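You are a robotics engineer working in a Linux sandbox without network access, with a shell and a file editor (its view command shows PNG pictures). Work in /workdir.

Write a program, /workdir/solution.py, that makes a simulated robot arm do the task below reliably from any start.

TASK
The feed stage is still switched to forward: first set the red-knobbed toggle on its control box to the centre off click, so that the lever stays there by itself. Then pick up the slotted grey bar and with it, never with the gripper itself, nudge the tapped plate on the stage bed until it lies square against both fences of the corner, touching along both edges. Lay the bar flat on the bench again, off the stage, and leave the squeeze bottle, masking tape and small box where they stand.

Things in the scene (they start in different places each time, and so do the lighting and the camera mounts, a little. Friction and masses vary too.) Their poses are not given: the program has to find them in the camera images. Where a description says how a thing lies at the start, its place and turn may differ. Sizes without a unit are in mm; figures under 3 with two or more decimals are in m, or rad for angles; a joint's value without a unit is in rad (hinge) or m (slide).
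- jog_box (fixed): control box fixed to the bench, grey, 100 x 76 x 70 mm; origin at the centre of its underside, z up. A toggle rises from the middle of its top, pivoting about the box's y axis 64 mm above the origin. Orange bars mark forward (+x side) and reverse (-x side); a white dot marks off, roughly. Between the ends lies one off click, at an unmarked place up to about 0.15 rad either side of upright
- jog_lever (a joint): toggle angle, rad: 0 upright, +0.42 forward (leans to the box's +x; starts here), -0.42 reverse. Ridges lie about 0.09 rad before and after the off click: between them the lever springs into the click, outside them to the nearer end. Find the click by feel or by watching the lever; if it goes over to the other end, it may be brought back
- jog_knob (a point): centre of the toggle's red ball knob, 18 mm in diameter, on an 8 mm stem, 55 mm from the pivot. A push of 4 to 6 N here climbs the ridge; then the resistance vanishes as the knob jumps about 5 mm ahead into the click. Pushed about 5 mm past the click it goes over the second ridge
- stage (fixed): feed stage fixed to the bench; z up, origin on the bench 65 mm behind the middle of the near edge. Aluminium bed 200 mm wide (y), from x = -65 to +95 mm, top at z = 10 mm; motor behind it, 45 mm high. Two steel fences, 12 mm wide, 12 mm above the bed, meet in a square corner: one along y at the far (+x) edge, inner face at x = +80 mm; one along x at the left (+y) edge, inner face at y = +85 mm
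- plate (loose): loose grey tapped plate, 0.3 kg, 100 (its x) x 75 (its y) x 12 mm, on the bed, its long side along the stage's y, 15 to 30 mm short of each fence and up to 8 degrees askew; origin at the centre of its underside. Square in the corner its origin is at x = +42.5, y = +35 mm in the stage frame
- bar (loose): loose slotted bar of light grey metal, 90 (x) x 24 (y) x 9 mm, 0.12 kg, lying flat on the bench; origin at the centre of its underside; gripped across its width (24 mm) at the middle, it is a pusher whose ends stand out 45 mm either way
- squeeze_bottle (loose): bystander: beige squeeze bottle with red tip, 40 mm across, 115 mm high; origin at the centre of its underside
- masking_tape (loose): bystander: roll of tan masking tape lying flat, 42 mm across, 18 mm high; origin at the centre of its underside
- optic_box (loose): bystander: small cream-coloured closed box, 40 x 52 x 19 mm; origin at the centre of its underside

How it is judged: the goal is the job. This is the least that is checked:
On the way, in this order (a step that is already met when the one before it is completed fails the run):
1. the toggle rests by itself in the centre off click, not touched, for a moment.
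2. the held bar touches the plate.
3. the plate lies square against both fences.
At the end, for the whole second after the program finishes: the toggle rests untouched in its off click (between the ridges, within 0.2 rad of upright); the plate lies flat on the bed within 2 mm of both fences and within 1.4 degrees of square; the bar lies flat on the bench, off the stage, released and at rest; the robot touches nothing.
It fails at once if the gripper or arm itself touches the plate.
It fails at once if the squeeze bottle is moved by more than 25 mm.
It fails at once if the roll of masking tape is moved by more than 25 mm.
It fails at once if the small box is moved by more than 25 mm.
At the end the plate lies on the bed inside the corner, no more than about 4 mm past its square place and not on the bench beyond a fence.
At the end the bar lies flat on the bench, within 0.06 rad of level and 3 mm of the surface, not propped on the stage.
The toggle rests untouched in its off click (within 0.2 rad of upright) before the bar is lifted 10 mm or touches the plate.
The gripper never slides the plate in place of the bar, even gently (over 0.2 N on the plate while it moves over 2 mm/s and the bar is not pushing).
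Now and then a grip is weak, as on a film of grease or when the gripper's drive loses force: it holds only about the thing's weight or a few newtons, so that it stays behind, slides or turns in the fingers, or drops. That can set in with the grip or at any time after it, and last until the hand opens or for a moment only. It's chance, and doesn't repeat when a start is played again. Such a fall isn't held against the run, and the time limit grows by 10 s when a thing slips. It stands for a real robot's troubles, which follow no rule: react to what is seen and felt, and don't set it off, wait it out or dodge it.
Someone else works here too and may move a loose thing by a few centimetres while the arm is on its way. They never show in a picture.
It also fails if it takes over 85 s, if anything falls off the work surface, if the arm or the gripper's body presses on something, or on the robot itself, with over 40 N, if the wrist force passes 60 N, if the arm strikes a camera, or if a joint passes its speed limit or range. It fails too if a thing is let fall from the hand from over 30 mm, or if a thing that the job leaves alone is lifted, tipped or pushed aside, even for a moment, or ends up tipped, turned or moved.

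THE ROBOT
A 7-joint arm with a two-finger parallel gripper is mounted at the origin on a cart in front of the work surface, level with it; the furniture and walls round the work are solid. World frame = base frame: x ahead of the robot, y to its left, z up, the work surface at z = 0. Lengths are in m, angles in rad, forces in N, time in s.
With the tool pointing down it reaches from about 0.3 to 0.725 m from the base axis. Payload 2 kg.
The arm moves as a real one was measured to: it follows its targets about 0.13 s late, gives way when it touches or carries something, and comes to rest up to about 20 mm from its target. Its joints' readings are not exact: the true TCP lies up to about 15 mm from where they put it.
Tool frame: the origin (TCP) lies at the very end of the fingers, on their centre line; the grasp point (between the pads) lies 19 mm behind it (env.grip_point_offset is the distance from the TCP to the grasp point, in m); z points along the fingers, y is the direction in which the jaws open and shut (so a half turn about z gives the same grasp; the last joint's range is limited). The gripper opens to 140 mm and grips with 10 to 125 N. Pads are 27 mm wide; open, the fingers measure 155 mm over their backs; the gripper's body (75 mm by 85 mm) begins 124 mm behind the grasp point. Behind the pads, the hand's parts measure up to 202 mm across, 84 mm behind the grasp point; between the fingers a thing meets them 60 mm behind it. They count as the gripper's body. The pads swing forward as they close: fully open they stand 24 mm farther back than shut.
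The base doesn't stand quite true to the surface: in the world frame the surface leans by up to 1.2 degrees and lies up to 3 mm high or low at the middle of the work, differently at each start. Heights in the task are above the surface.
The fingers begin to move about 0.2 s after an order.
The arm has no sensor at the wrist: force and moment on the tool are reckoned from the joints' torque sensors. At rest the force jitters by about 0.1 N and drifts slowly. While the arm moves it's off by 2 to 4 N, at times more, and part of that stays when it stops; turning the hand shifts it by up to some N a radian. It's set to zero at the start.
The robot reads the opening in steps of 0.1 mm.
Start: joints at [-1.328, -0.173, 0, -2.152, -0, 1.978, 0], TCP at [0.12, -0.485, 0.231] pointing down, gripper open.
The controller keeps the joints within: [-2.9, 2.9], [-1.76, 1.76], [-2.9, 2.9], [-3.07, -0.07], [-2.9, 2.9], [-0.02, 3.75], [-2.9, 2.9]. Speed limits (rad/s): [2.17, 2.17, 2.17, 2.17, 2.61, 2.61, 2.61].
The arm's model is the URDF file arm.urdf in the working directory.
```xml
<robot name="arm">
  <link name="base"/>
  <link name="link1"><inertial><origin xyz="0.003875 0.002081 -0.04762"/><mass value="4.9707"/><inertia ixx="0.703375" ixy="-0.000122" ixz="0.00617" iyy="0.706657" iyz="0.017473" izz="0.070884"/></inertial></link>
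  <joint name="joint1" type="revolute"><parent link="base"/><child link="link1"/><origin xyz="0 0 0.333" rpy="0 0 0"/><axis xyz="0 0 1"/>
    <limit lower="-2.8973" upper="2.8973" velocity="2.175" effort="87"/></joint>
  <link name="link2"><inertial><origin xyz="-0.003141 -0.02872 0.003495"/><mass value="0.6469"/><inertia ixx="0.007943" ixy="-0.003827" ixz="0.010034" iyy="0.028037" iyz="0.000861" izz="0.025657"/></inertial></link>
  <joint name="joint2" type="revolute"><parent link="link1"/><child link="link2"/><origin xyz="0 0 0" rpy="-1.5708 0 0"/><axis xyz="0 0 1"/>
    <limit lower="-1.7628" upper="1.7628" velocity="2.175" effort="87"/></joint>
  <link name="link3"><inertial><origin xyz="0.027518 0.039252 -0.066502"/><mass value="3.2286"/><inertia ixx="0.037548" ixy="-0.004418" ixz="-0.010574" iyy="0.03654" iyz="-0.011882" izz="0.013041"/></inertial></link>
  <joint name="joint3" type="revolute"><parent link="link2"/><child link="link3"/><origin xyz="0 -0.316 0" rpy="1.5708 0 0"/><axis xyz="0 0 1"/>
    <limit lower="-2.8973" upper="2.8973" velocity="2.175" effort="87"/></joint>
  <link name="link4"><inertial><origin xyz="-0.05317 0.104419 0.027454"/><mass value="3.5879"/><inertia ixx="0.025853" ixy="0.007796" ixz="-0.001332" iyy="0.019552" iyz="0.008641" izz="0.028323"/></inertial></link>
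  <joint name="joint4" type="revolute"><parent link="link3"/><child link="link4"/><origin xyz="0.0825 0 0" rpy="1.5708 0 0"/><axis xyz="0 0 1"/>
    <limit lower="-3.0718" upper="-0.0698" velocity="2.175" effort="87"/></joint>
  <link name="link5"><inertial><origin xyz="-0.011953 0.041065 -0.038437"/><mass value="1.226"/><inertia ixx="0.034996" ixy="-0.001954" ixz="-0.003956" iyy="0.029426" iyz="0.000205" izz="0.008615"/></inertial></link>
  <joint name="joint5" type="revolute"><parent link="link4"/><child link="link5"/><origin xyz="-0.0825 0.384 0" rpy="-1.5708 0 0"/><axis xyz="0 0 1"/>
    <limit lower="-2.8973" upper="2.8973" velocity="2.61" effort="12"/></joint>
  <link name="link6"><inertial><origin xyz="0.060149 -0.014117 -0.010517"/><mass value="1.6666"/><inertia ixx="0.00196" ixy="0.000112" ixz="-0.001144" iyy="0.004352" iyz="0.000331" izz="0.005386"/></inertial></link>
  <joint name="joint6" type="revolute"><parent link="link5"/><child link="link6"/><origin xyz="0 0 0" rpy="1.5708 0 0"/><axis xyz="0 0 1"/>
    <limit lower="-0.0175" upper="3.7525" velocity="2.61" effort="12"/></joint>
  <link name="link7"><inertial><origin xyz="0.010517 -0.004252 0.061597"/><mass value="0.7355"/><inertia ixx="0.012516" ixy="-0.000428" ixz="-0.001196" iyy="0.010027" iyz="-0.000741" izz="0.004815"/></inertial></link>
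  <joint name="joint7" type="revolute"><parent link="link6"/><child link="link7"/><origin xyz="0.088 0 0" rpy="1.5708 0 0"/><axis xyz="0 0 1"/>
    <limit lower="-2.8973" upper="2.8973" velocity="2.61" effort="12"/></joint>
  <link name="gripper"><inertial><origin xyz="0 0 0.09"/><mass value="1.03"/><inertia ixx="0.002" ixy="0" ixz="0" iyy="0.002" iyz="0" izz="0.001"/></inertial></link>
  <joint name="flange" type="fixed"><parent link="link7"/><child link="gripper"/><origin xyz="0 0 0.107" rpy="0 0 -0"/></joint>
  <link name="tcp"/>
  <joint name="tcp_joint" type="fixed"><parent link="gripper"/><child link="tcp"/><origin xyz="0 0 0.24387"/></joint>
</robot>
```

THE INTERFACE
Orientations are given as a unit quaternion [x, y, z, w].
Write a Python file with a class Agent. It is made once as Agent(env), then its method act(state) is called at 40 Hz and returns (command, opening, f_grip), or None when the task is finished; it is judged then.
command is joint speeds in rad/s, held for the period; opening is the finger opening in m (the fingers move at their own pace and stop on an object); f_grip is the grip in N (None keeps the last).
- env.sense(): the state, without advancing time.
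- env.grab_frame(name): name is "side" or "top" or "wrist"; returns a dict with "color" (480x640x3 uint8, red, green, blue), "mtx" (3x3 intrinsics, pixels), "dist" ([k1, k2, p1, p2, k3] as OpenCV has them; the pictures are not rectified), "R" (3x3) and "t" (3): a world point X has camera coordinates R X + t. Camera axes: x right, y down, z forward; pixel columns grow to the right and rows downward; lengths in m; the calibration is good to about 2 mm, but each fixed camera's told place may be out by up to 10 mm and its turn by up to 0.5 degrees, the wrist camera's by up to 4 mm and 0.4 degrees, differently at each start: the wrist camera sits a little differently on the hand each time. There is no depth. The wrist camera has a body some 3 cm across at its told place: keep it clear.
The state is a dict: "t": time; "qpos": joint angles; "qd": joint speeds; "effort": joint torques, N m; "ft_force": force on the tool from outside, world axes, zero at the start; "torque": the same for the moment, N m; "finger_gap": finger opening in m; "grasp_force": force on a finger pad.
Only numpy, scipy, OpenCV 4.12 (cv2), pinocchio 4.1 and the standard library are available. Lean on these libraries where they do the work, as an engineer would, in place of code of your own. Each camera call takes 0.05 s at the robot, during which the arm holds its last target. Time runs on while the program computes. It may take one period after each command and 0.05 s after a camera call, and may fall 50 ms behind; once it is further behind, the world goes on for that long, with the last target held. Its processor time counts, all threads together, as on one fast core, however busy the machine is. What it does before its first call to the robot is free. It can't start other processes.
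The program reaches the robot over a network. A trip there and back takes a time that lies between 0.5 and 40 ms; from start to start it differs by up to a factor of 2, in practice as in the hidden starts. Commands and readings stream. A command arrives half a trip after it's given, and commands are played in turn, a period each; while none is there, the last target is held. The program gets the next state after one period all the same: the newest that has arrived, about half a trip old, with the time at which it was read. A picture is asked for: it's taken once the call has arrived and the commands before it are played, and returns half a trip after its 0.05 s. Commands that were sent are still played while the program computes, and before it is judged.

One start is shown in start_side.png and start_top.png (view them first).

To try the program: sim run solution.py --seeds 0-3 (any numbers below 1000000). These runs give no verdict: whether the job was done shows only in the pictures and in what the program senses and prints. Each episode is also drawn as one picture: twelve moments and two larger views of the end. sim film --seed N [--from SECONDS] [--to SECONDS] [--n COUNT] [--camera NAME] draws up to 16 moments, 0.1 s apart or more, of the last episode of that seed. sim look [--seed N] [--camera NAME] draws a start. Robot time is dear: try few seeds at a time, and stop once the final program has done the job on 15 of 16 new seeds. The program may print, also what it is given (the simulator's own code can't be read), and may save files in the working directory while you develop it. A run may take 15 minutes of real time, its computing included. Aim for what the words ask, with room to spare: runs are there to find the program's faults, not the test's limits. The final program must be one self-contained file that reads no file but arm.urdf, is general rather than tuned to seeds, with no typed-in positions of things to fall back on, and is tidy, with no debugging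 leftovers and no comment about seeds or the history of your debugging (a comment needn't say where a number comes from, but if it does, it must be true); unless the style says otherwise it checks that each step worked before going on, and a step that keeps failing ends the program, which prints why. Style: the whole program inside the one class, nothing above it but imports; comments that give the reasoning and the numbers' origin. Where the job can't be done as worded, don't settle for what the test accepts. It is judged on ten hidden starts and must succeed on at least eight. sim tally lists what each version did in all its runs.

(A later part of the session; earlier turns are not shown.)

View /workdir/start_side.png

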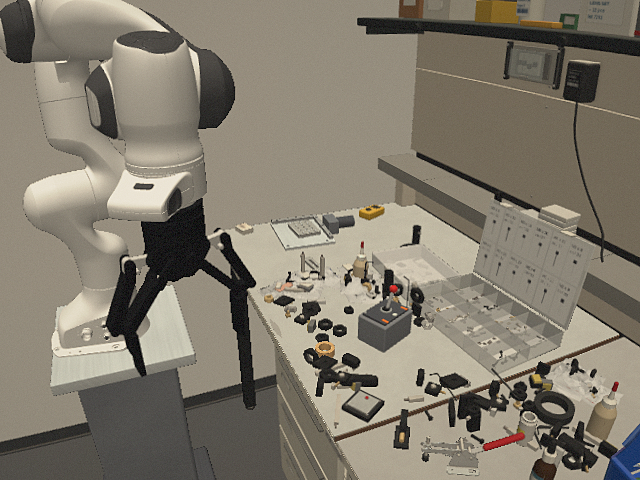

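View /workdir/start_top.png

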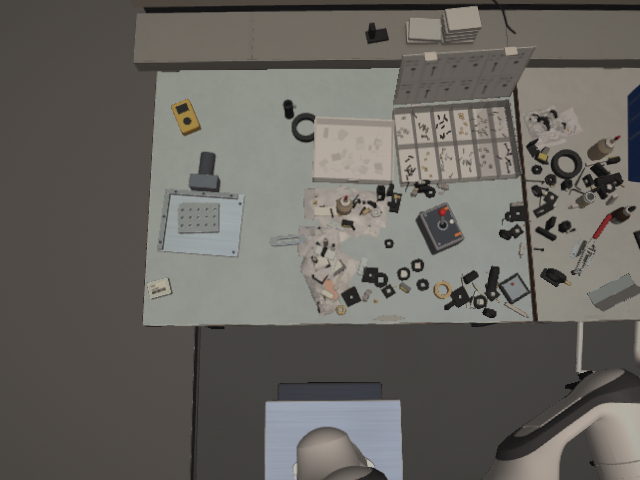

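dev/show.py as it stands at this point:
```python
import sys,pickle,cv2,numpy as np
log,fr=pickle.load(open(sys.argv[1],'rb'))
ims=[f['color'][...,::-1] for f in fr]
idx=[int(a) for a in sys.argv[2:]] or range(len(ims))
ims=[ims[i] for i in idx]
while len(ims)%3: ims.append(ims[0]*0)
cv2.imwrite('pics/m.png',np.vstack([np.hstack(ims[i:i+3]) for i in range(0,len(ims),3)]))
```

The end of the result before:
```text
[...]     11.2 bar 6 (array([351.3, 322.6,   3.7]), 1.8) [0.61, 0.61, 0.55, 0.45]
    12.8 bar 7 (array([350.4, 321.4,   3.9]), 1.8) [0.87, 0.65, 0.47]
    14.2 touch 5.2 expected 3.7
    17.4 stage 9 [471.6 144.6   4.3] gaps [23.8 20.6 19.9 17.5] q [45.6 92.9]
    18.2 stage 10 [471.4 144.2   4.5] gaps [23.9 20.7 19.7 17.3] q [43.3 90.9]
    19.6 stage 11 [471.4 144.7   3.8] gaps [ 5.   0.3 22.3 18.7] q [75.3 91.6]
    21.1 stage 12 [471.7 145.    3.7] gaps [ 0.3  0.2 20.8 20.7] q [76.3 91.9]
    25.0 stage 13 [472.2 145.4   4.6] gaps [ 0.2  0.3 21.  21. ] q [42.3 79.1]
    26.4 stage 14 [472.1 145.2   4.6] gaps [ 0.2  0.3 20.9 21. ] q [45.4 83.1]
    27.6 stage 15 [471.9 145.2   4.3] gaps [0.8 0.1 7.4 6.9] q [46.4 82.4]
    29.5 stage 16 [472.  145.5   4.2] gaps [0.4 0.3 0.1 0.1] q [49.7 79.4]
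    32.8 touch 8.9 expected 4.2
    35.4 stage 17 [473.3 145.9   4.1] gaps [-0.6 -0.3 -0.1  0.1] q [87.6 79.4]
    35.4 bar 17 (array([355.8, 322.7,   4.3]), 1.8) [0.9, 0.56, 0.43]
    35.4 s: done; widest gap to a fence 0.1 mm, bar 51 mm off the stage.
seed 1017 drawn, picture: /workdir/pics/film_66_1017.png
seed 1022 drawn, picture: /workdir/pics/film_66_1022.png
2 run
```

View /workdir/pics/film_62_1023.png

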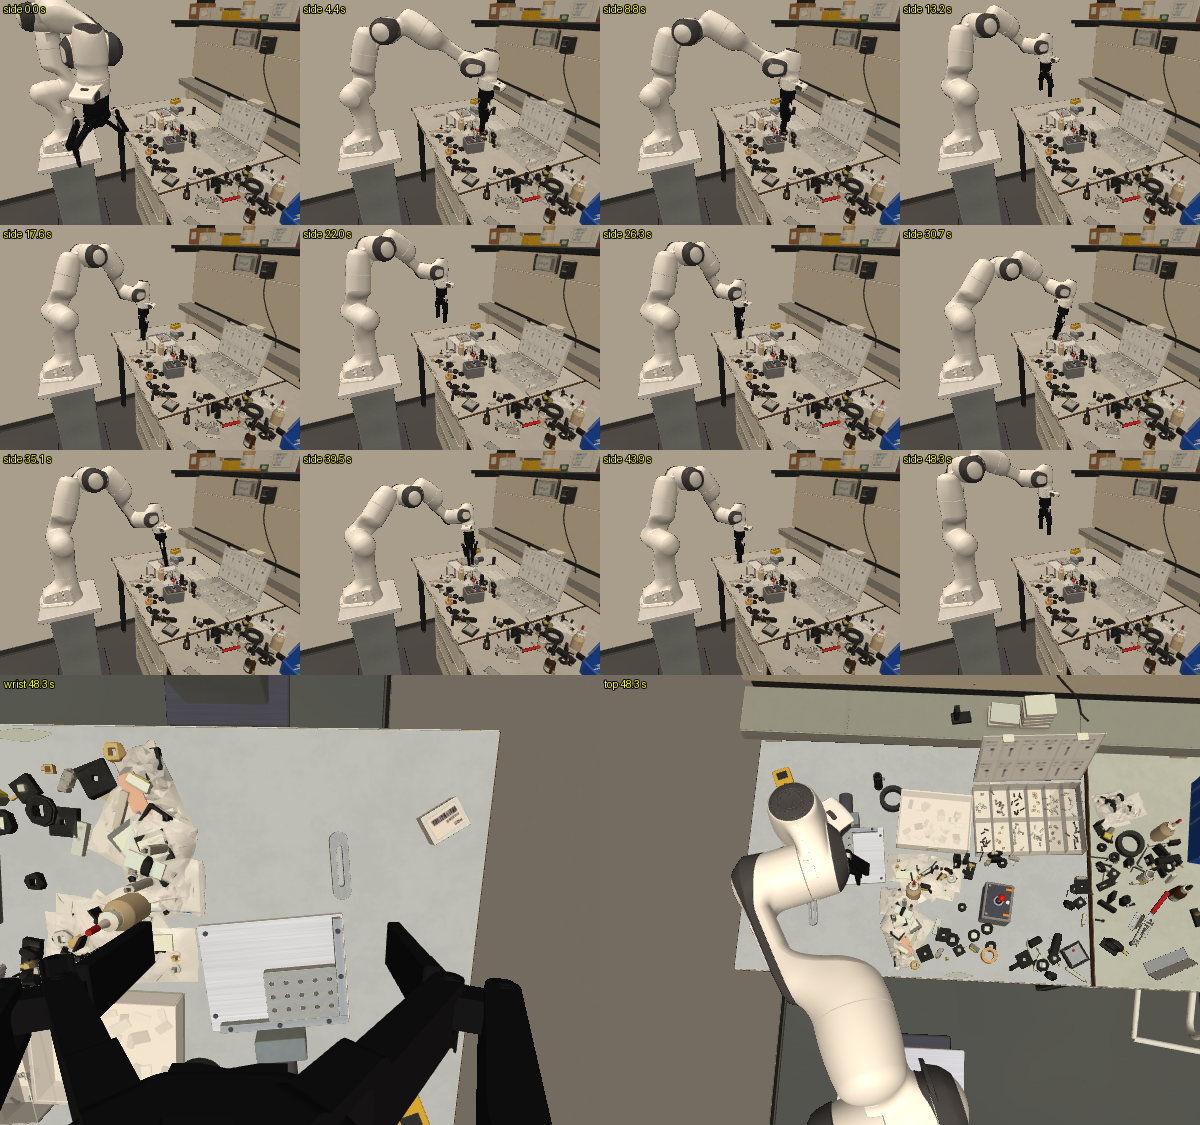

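```bash
cd /workdir && cp solution.py dev/v4.py && sim run solution.py --seeds 2000-2007 2>&1 | grep -v drawn
```

```text
seed 2000: ran (38.5 s, 0.83 s of it while the program computed)
  peaks (forces smoothed over 0.04 s; joint_speed as a share of its limit): {'wrist_N': 9.24, 'joint_speed': 0.78}; upsets: ['bar was moved 18 mm at 10.3 s']
  printed:
    8.3 s: lever at rest at 0.07 rad, click felt at 0.06.
    36.9 s: done; widest gap to a fence 0.5 mm, bar 32 mm off the stage.
seed 2001: ran (36.9 s, 0.81 s of it while the program computed)
  peaks (forces smoothed over 0.04 s; joint_speed as a share of its limit): {'wrist_N': 12.09, 'joint_speed': 0.76}
  printed:
    7.7 s: lever at rest at -0.02 rad, click felt at -0.02.
    35.3 s: done; widest gap to a fence 0.2 mm, bar 57 mm off the stage.
seed 2002: ran (37.67 s, 0.82 s of it while the program computed)
  peaks (forces smoothed over 0.04 s; joint_speed as a share of its limit): {'wrist_N': 11.75, 'joint_speed': 0.76}
  printed:
    8.0 s: lever at rest at -0.04 rad, click felt at -0.04.
    36.0 s: done; widest gap to a fence 0.2 mm, bar 35 mm off the stage.
seed 2003: ran (37.23 s, 0.79 s of it while the program computed)
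  peaks (forces smoothed over 0.04 s; joint_speed as a share of its limit): {'wrist_N': 11.02, 'joint_speed': 0.76}
  printed:
    8.5 s: lever at rest at -0.11 rad, click felt at -0.11.
    35.6 s: done; widest gap to a fence 0.2 mm, bar 36 mm off the stage.
seed 2004: ran (40.65 s, 0.79 s of it while the program computed)
  peaks (forces smoothed over 0.04 s; joint_speed as a share of its limit): {'wrist_N': 11.08, 'joint_speed': 0.76}; upsets: ['bar was moved 35 mm at 11.3 s']
  printed:
    9.9 s: lever at rest at -0.10 rad, click felt at -0.10.
    39.0 s: done; widest gap to a fence 0.3 mm, bar 25 mm off the stage.
seed 2005: ran (44.98 s, 1.44 s of it while the program computed)
  peaks (forces smoothed over 0.04 s; joint_speed as a share of its limit): {'wrist_N': 8.3, 'joint_speed': 0.76}; upsets: ['bar was moved 27 mm at 10.4 s']
  printed:
    7.4 s: lever at rest at 0.03 rad, click felt at 0.02.
    43.4 s: done; widest gap to a fence 0.2 mm, bar 25 mm off the stage.
seed 2006: ran (37.15 s, 0.89 s of it while the program computed)
  peaks (forces smoothed over 0.04 s; joint_speed as a share of its limit): {'wrist_N': 11.18, 'joint_speed': 0.77}; upsets: ['bar was moved 24 mm at 8.6 s']
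  printed:
    7.7 s: lever at rest at 0.09 rad, click felt at 0.08.
    35.5 s: done; widest gap to a fence 0.5 mm, bar 28 mm off the stage.
seed 2007: ran (36.84 s, 0.75 s of it while the program computed)
  peaks (forces smoothed over 0.04 s; joint_speed as a share of its limit): {'wrist_N': 11.41, 'joint_speed': 0.78}; upsets: ['bar was moved 34 mm at 9.0 s']
  printed:
    6.9 s: lever at rest at 0.10 rad, click felt at 0.08.
    35.3 s: done; widest gap to a fence 0.4 mm, bar 64 mm off the stage.
8 run
```

```bash
cd /workdir && sim run solution.py --seeds 2008-2015 2>&1 | grep -v drawn; python - <<'E'
import cv2,glob,numpy as np
for n,seeds in enumerate((range(2000,2008),range(2008,2016))):
    ims=[]
    for s in seeds:
        fn=sorted(glob.glob(f'pics/film_*_{s}.png'))
        im=cv2.imread(fn[-1])[675:,:600].copy() if fn else np.zeros((450,600,3),np.uint8)
        cv2.putText(im,str(s),(500,440),0,1,(0,255,255),2); ims.append(im[:450])
    cv2.imwrite(f'pics/end{n}.png',np.vstack([np.hstack(ims[i:i+3]+[ims[0]*0]*(3-len(ims[i:i+3]))) for i in (0,3,6)]))
E
```

View /workdir/pics/end0.png

View /workdir/pics/end1.png

```text
seed 2008: ran (35.28 s, 0.71 s of it while the program computed)
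  peaks (forces smoothed over 0.04 s; joint_speed as a share of its limit): {'wrist_N': 9.5, 'joint_speed': 0.76}
  printed:
    7.4 s: lever at rest at 0.10 rad, click felt at 0.09.
    33.6 s: done; widest gap to a fence 0.3 mm, bar 64 mm off the stage.
seed 2009: ran (36.81 s, 0.89 s of it while the program computed)
  peaks (forces smoothed over 0.04 s; joint_speed as a share of its limit): {'wrist_N': 10.47, 'joint_speed': 0.8}; upsets: ['bar was moved 31 mm at 9.2 s']
  printed:
    7.2 s: lever at rest at 0.09 rad, click felt at 0.08.
    35.2 s: done; widest gap to a fence 0.2 mm, bar 80 mm off the stage.
seed 2010: ran (36.65 s, 0.91 s of it while the program computed)
  peaks (forces smoothed over 0.04 s; joint_speed as a share of its limit): {'wrist_N': 10.38, 'joint_speed': 0.81}
  printed:
    7.9 s: lever at rest at 0.08 rad, click felt at 0.08.
    35.0 s: done; widest gap to a fence 0.2 mm, bar 35 mm off the stage.
seed 2011: ran (37.81 s, 0.8 s of it while the program computed)
  peaks (forces smoothed over 0.04 s; joint_speed as a share of its limit): {'wrist_N': 9.51, 'joint_speed': 0.84}; upsets: ['bar was moved 30 mm at 11.9 s']
  printed:
    9.2 s: lever at rest at -0.09 rad, click felt at -0.10.
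    36.1 s: done; widest gap to a fence 0.2 mm, bar 39 mm off the stage.
seed 2012: ran (37.14 s, 0.75 s of it while the program computed)
  peaks (forces smoothed over 0.04 s; joint_speed as a share of its limit): {'wrist_N': 10.69, 'joint_speed': 0.77}
  printed:
    9.4 s: lever at rest at -0.11 rad, click felt at -0.11.
    35.6 s: done; widest gap to a fence 0.4 mm, bar 66 mm off the stage.
seed 2013: ran (37.28 s, 1.13 s of it while the program computed)
  peaks (forces smoothed over 0.04 s; joint_speed as a share of its limit): {'wrist_N': 14.75, 'joint_speed': 0.78}; upsets: ['bar was moved 24 mm at 9.9 s']
  printed:
    8.5 s: lever at rest at 0.02 rad, click felt at 0.02.
    35.6 s: done; widest gap to a fence 0.2 mm, bar 72 mm off the stage.
seed 2014: ran (37.85 s, 0.71 s of it while the program computed)
  peaks (forces smoothed over 0.04 s; joint_speed as a share of its limit): {'wrist_N': 12.69, 'joint_speed': 0.76}; upsets: ['bar was moved 28 mm at 10.2 s']
  printed:
    9.2 s: lever at rest at -0.13 rad, click felt at -0.13.
    36.2 s: done; widest gap to a fence 0.3 mm, bar 62 mm off the stage.
seed 2015: ran (45.68 s, 1.28 s of it while the program computed)
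  peaks (forces smoothed over 0.04 s; joint_speed as a share of its limit): {'wrist_N': 10.62, 'joint_speed': 0.77}; upsets: ['bar was moved 31 mm at 12.0 s']
  printed:
    9.3 s: lever at rest at -0.04 rad, click felt at -0.03.
    17.2 s: the grip on the bar has given way.
    17.7 s: the bar is not between the fingers.
    44.0 s: done; widest gap to a fence 0.4 mm, bar 23 mm off the stage.
8 run
```

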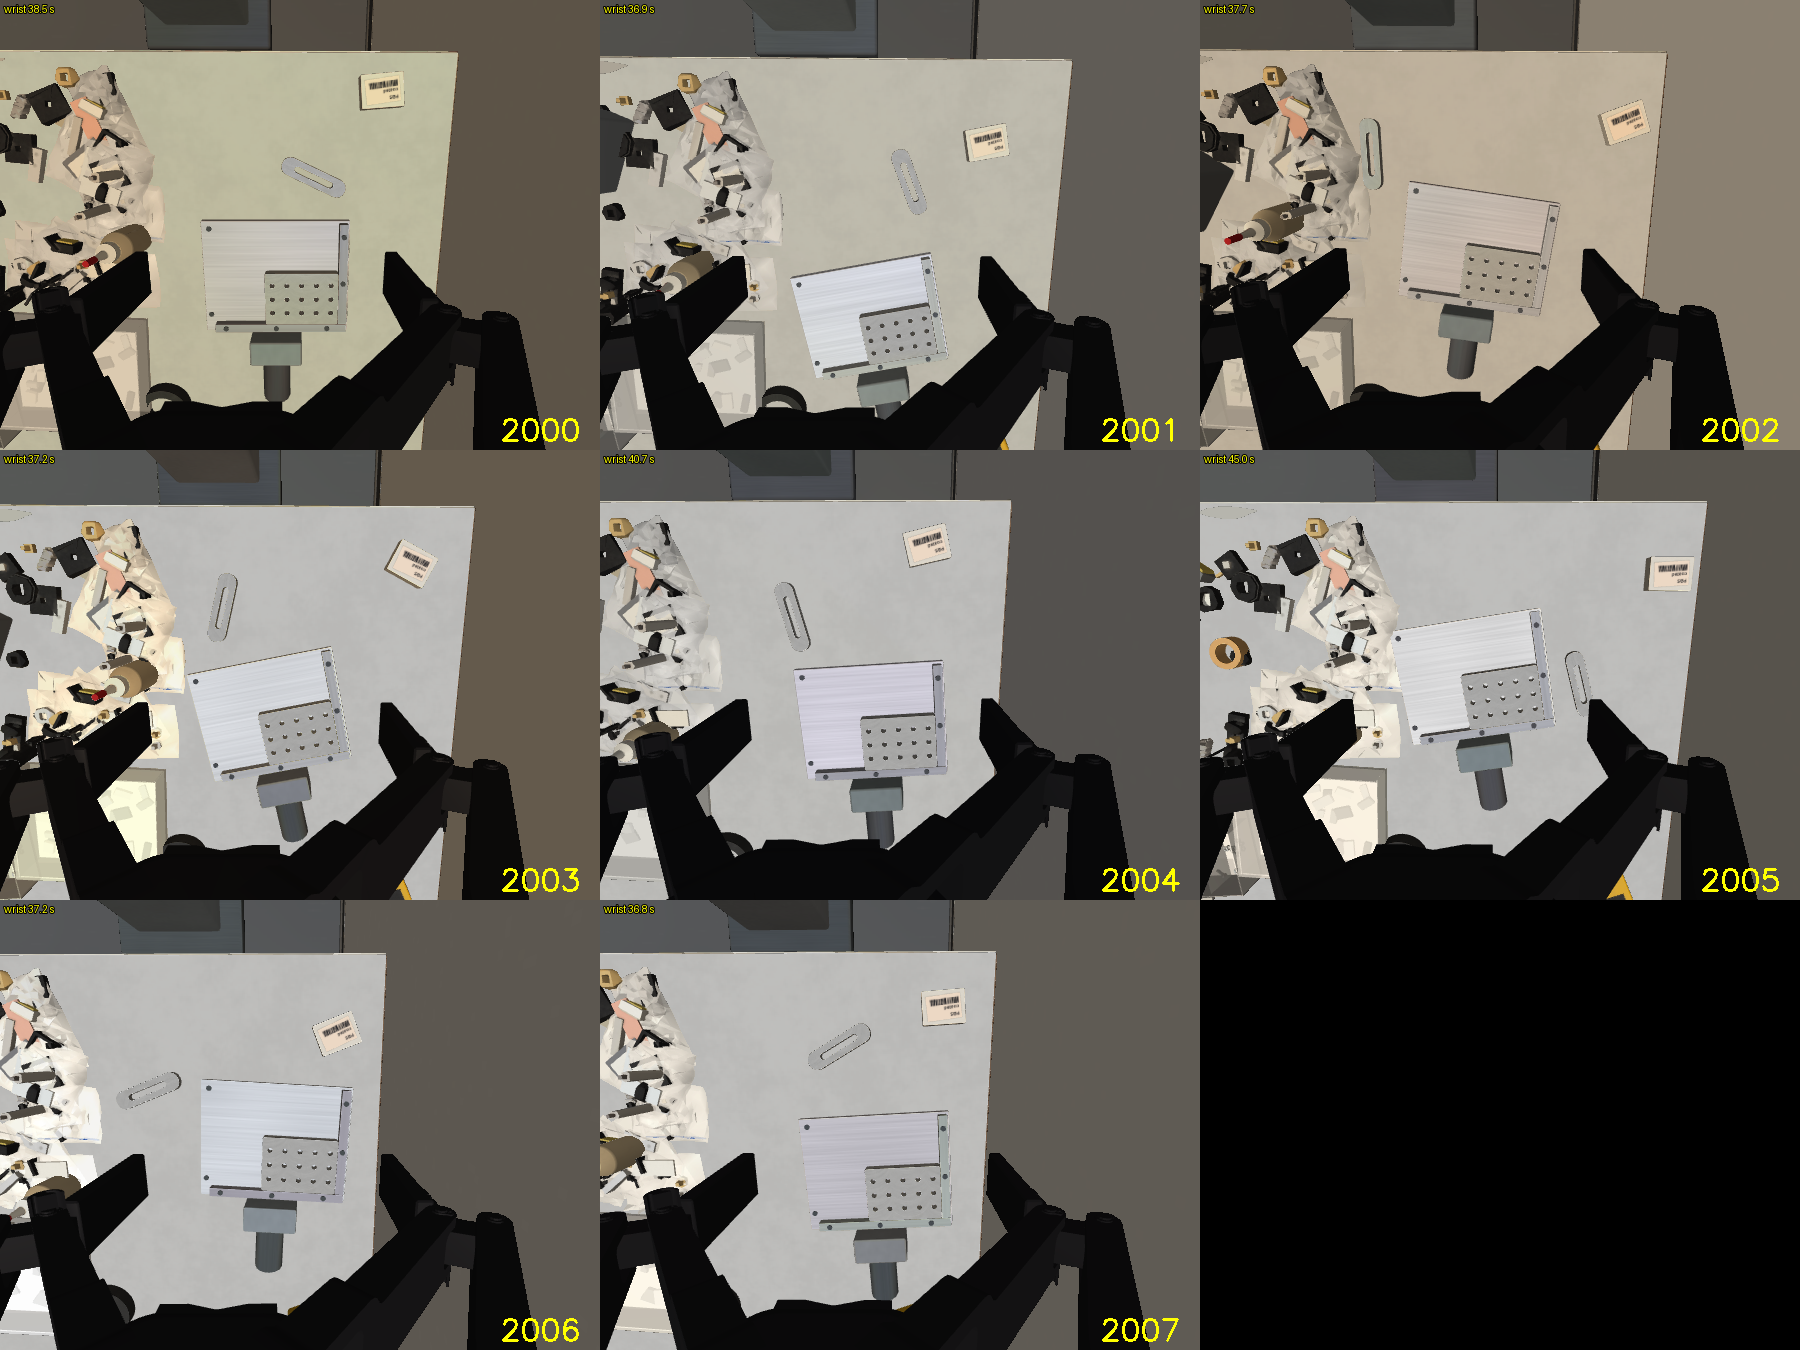

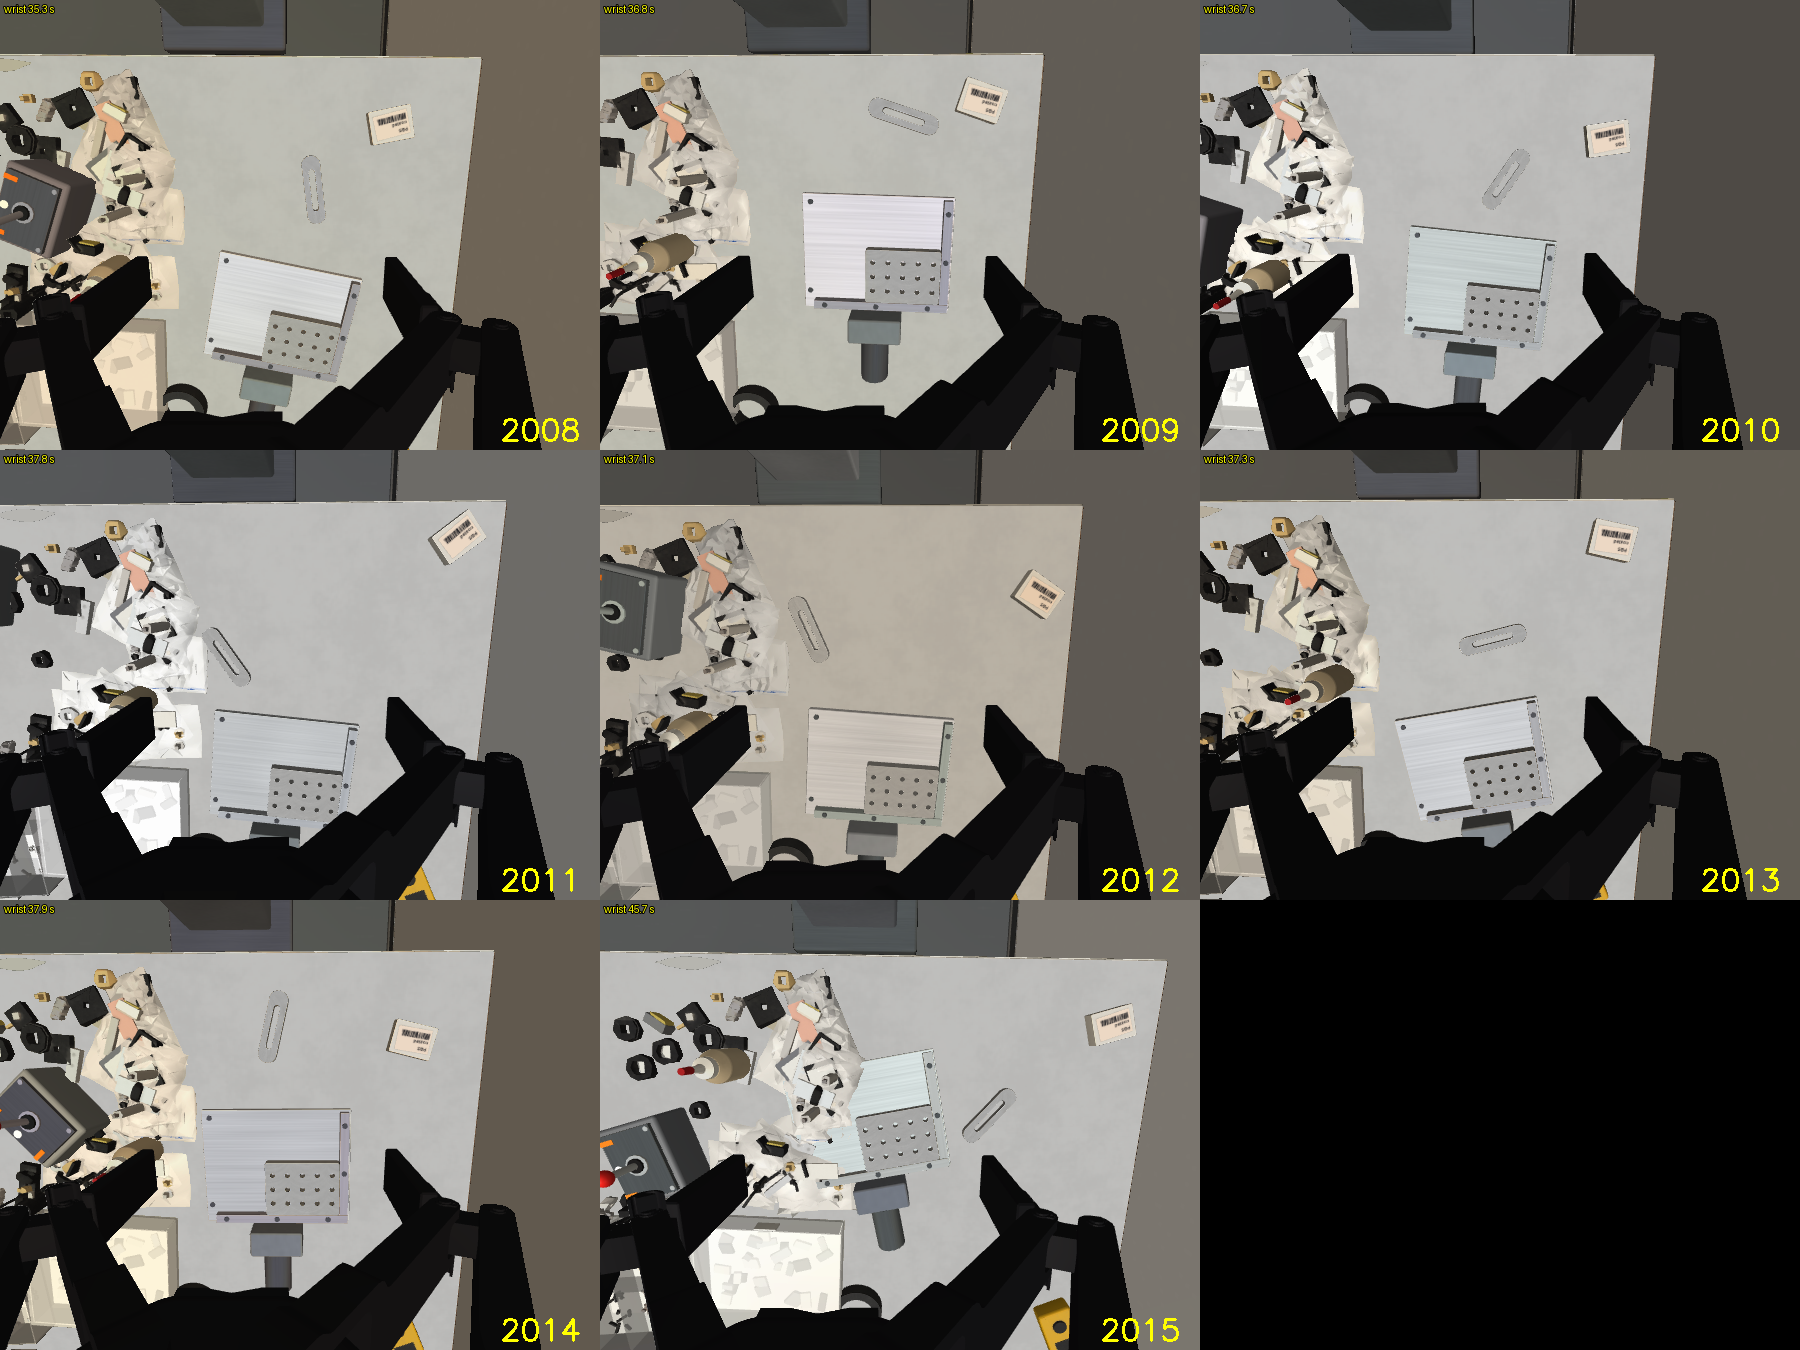

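```bash
cd /workdir && sim film --seed 2015 --from 15.6 --to 18.6 --n 12 --camera wrist; sim film --seed 2005 --from 0 --to 45 --n 2 --camera top; sim tally; cmp solution.py dev/v4.py && echo same; python -m pyflakes solution.py 2>&1 | head; grep -n -i "seed\|debug\|pickle\|open(" solution.py
```

```text
picture: /workdir/pics/part_3_2015.png
picture: /workdir/pics/part_4_2005.png
versions 1-5: 9 runs
version 6, dev/run.py: 8 runs, on seeds 8-15; peak wrist force 12 N, highest fall 0 mm, largest shift of a thing to be left alone 0 mm
version 7, dev/run.py: 6 runs, on seeds 9,11,14,19-21; peak wrist force 11 N, highest fall 0 mm, largest shift of a thing to be left alone 0 mm
version 8, dev/runi.py: 3 runs, on seeds 19-21; peak wrist force 10 N, highest fall 19 mm, largest shift of a thing to be left alone 0 mm
version 9, dev/runi.py: 3 runs, on seeds 9,11,14; peak wrist force 13 N, highest fall 30 mm, largest shift of a thing to be left alone 0 mm
version 10, dev/run.py: 5 runs, on seeds 213,219,229,234,266; peak wrist force 12 N, highest fall 0 mm, largest shift of a thing to be left alone 0 mm
version 11, solution.py: 8 runs, on seeds 1000-1007; peak wrist force 12 N, highest fall 0 mm, largest shift of a thing to be left alone 3 mm
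version 12, dev/run.py: 2 runs, on seeds 1004,1006; peak wrist force 12 N, highest fall 0 mm, largest shift of a thing to be left alone 0 mm
version 13, dev/run.py: 3 runs, on seeds 1004,1006,1017; peak wrist force 16 N, highest fall 0 mm, largest shift of a thing to be left alone 0 mm
version 14, solution.py: 16 runs, on seeds 1008-1023; peak wrist force 16 N, highest fall 0 mm, largest shift of a thing to be left alone 0 mm
version 15, dev/grabtop.py: 1 runs, on seeds 1022; peak wrist force 0 N, highest fall 0 mm, largest shift of a thing to be left alone 0 mm
version 16, dev/run.py: 2 runs, on seeds 1017,1022; peak wrist force 12 N, highest fall 0 mm, largest shift of a thing to be left alone 0 mm
version 17, solution.py as it stands: 16 runs, on seeds 2000-2015; peak wrist force 15 N, highest fall 7 mm, largest shift of a thing to be left alone 0 mm
same
247:        yield from self.rise_and_open()
251:    def rise_and_open(self):
281:            yield from self.rise_and_open()
```

```bash
cd /workdir && for s in 1000 1001 1002 1003 1005 1007; do sim film --seed $s --from 0 --to 85 --n 2 --camera top; done; python -c "
import cv2,glob
for f in sorted(glob.glob('pics/part_*_100*.png')): print(f,cv2.imread(f).shape)"
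```

View /workdir/pics/part_3_2015.png

```text
picture: /workdir/pics/part_5_1000.png
picture: /workdir/pics/part_6_1001.png
picture: /workdir/pics/part_7_1002.png
picture: /workdir/pics/part_8_1003.png
picture: /workdir/pics/part_9_1005.png
picture: /workdir/pics/part_10_1007.png
pics/part_10_1007.png (450, 1200, 3)
pics/part_5_1000.png (450, 1200, 3)
pics/part_6_1001.png (450, 1200, 3)
pics/part_7_1002.png (450, 1200, 3)
pics/part_8_1003.png (450, 1200, 3)
pics/part_9_1005.png (450, 1200, 3)
```

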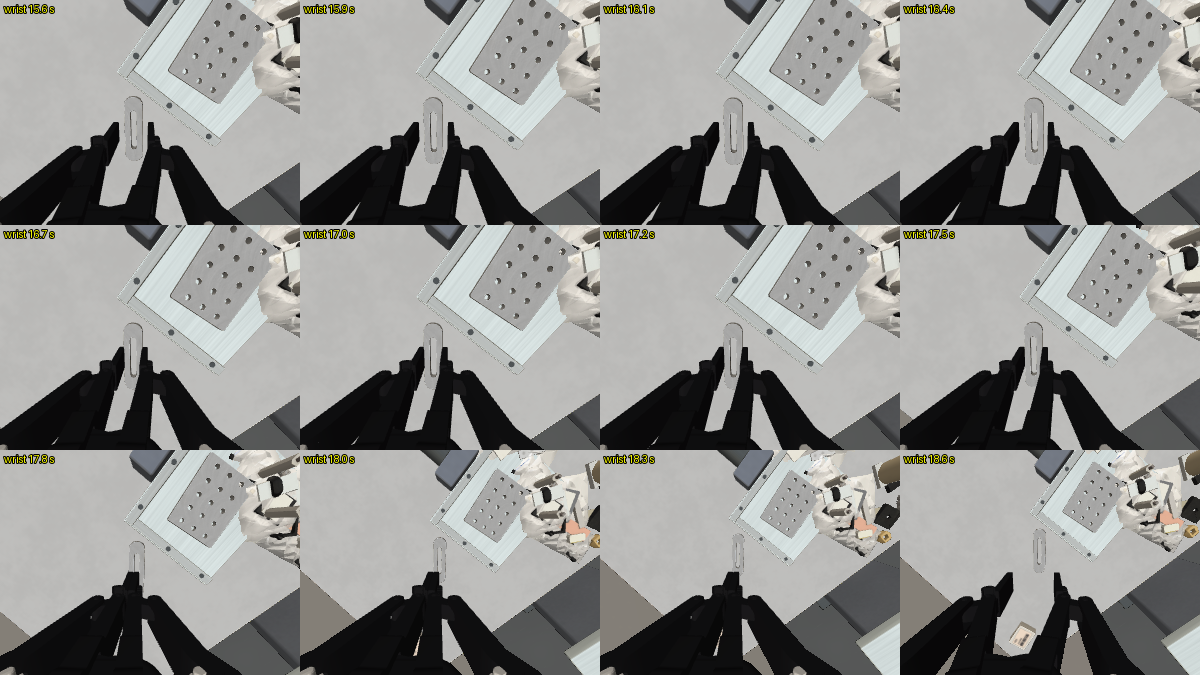

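```bash
cd /workdir && python - <<'E'
import cv2,glob,numpy as np
ims=[]
for s in (1000,1001,1002,1003,1005,1007):
    im=cv2.imread(glob.glob(f'pics/part_*_{s}.png')[0]); a,b=im[:,:600],im[:,600:]
    d=np.abs(a.astype(int)-b).max(2); o=a.copy(); o[d>10]=(o[d>10]*.4+np.array([255,0,255])*.6).astype(np.uint8)
    o=cv2.resize(o[60:360,90:510],None,fx=1.5,fy=1.5,interpolation=0); cv2.putText(o,str(s),(5,30),0,1,(0,255,255),2); ims.append(o)
cv2.imwrite('pics/m.png',np.vstack([np.hstack(ims[:3]),np.hstack(ims[3:])]))
E
```

View /workdir/pics/m.png

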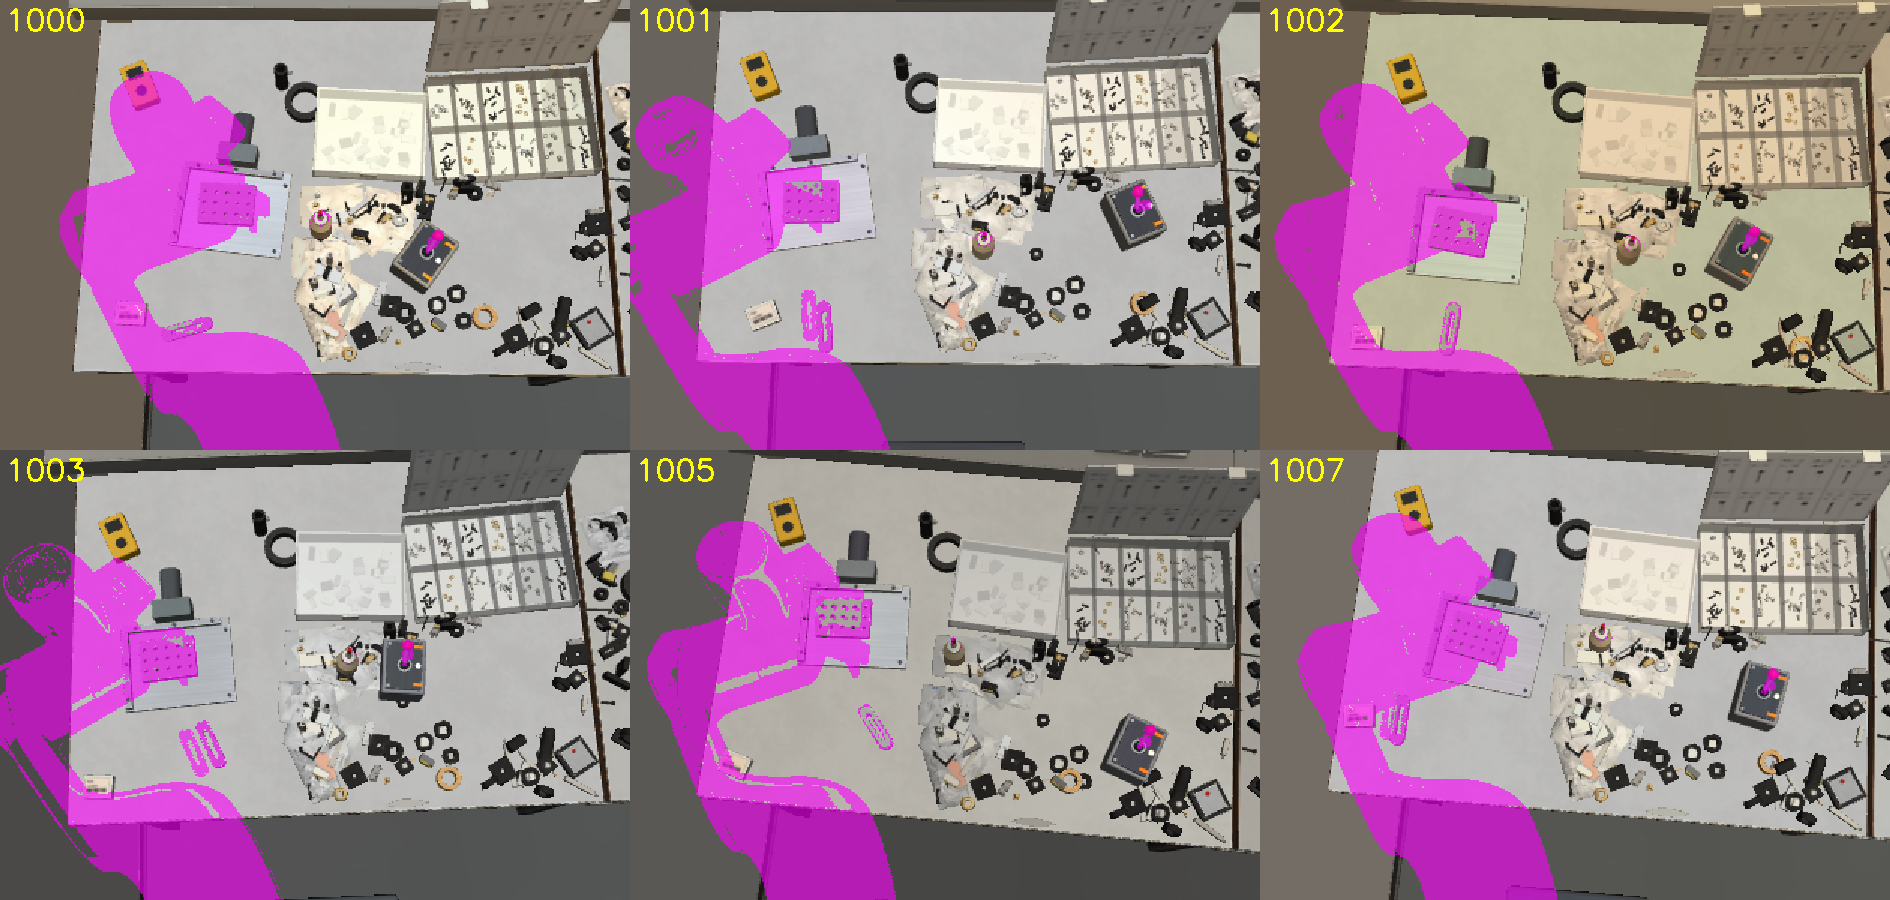

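```bash
cd /workdir && sim film --seed 1007 --from 10 --to 17.5 --n 16 --camera wrist; sim film --seed 1007 --from 29 --to 36 --n 12 --camera wrist
```

```text
picture: /workdir/pics/part_11_1007.png
picture: /workdir/pics/part_12_1007.png
```

View /workdir/pics/part_11_1007.png

View /workdir/pics/part_12_1007.png

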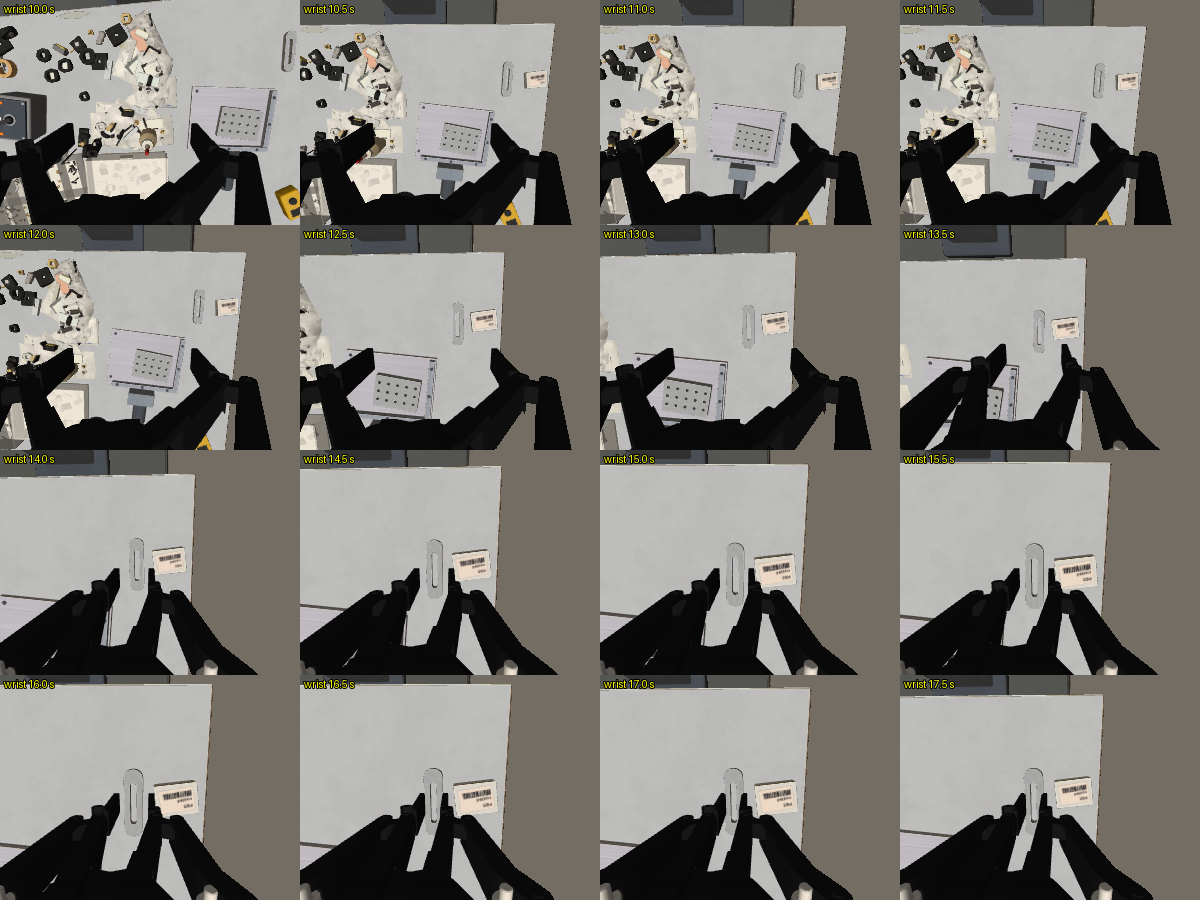

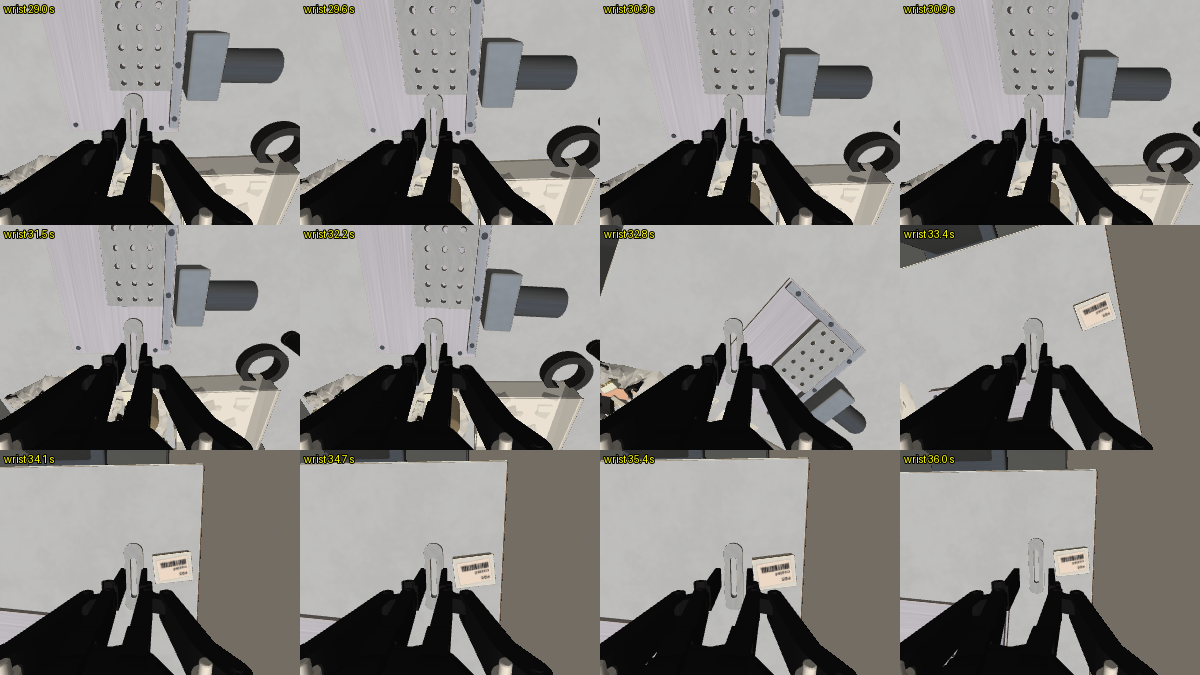

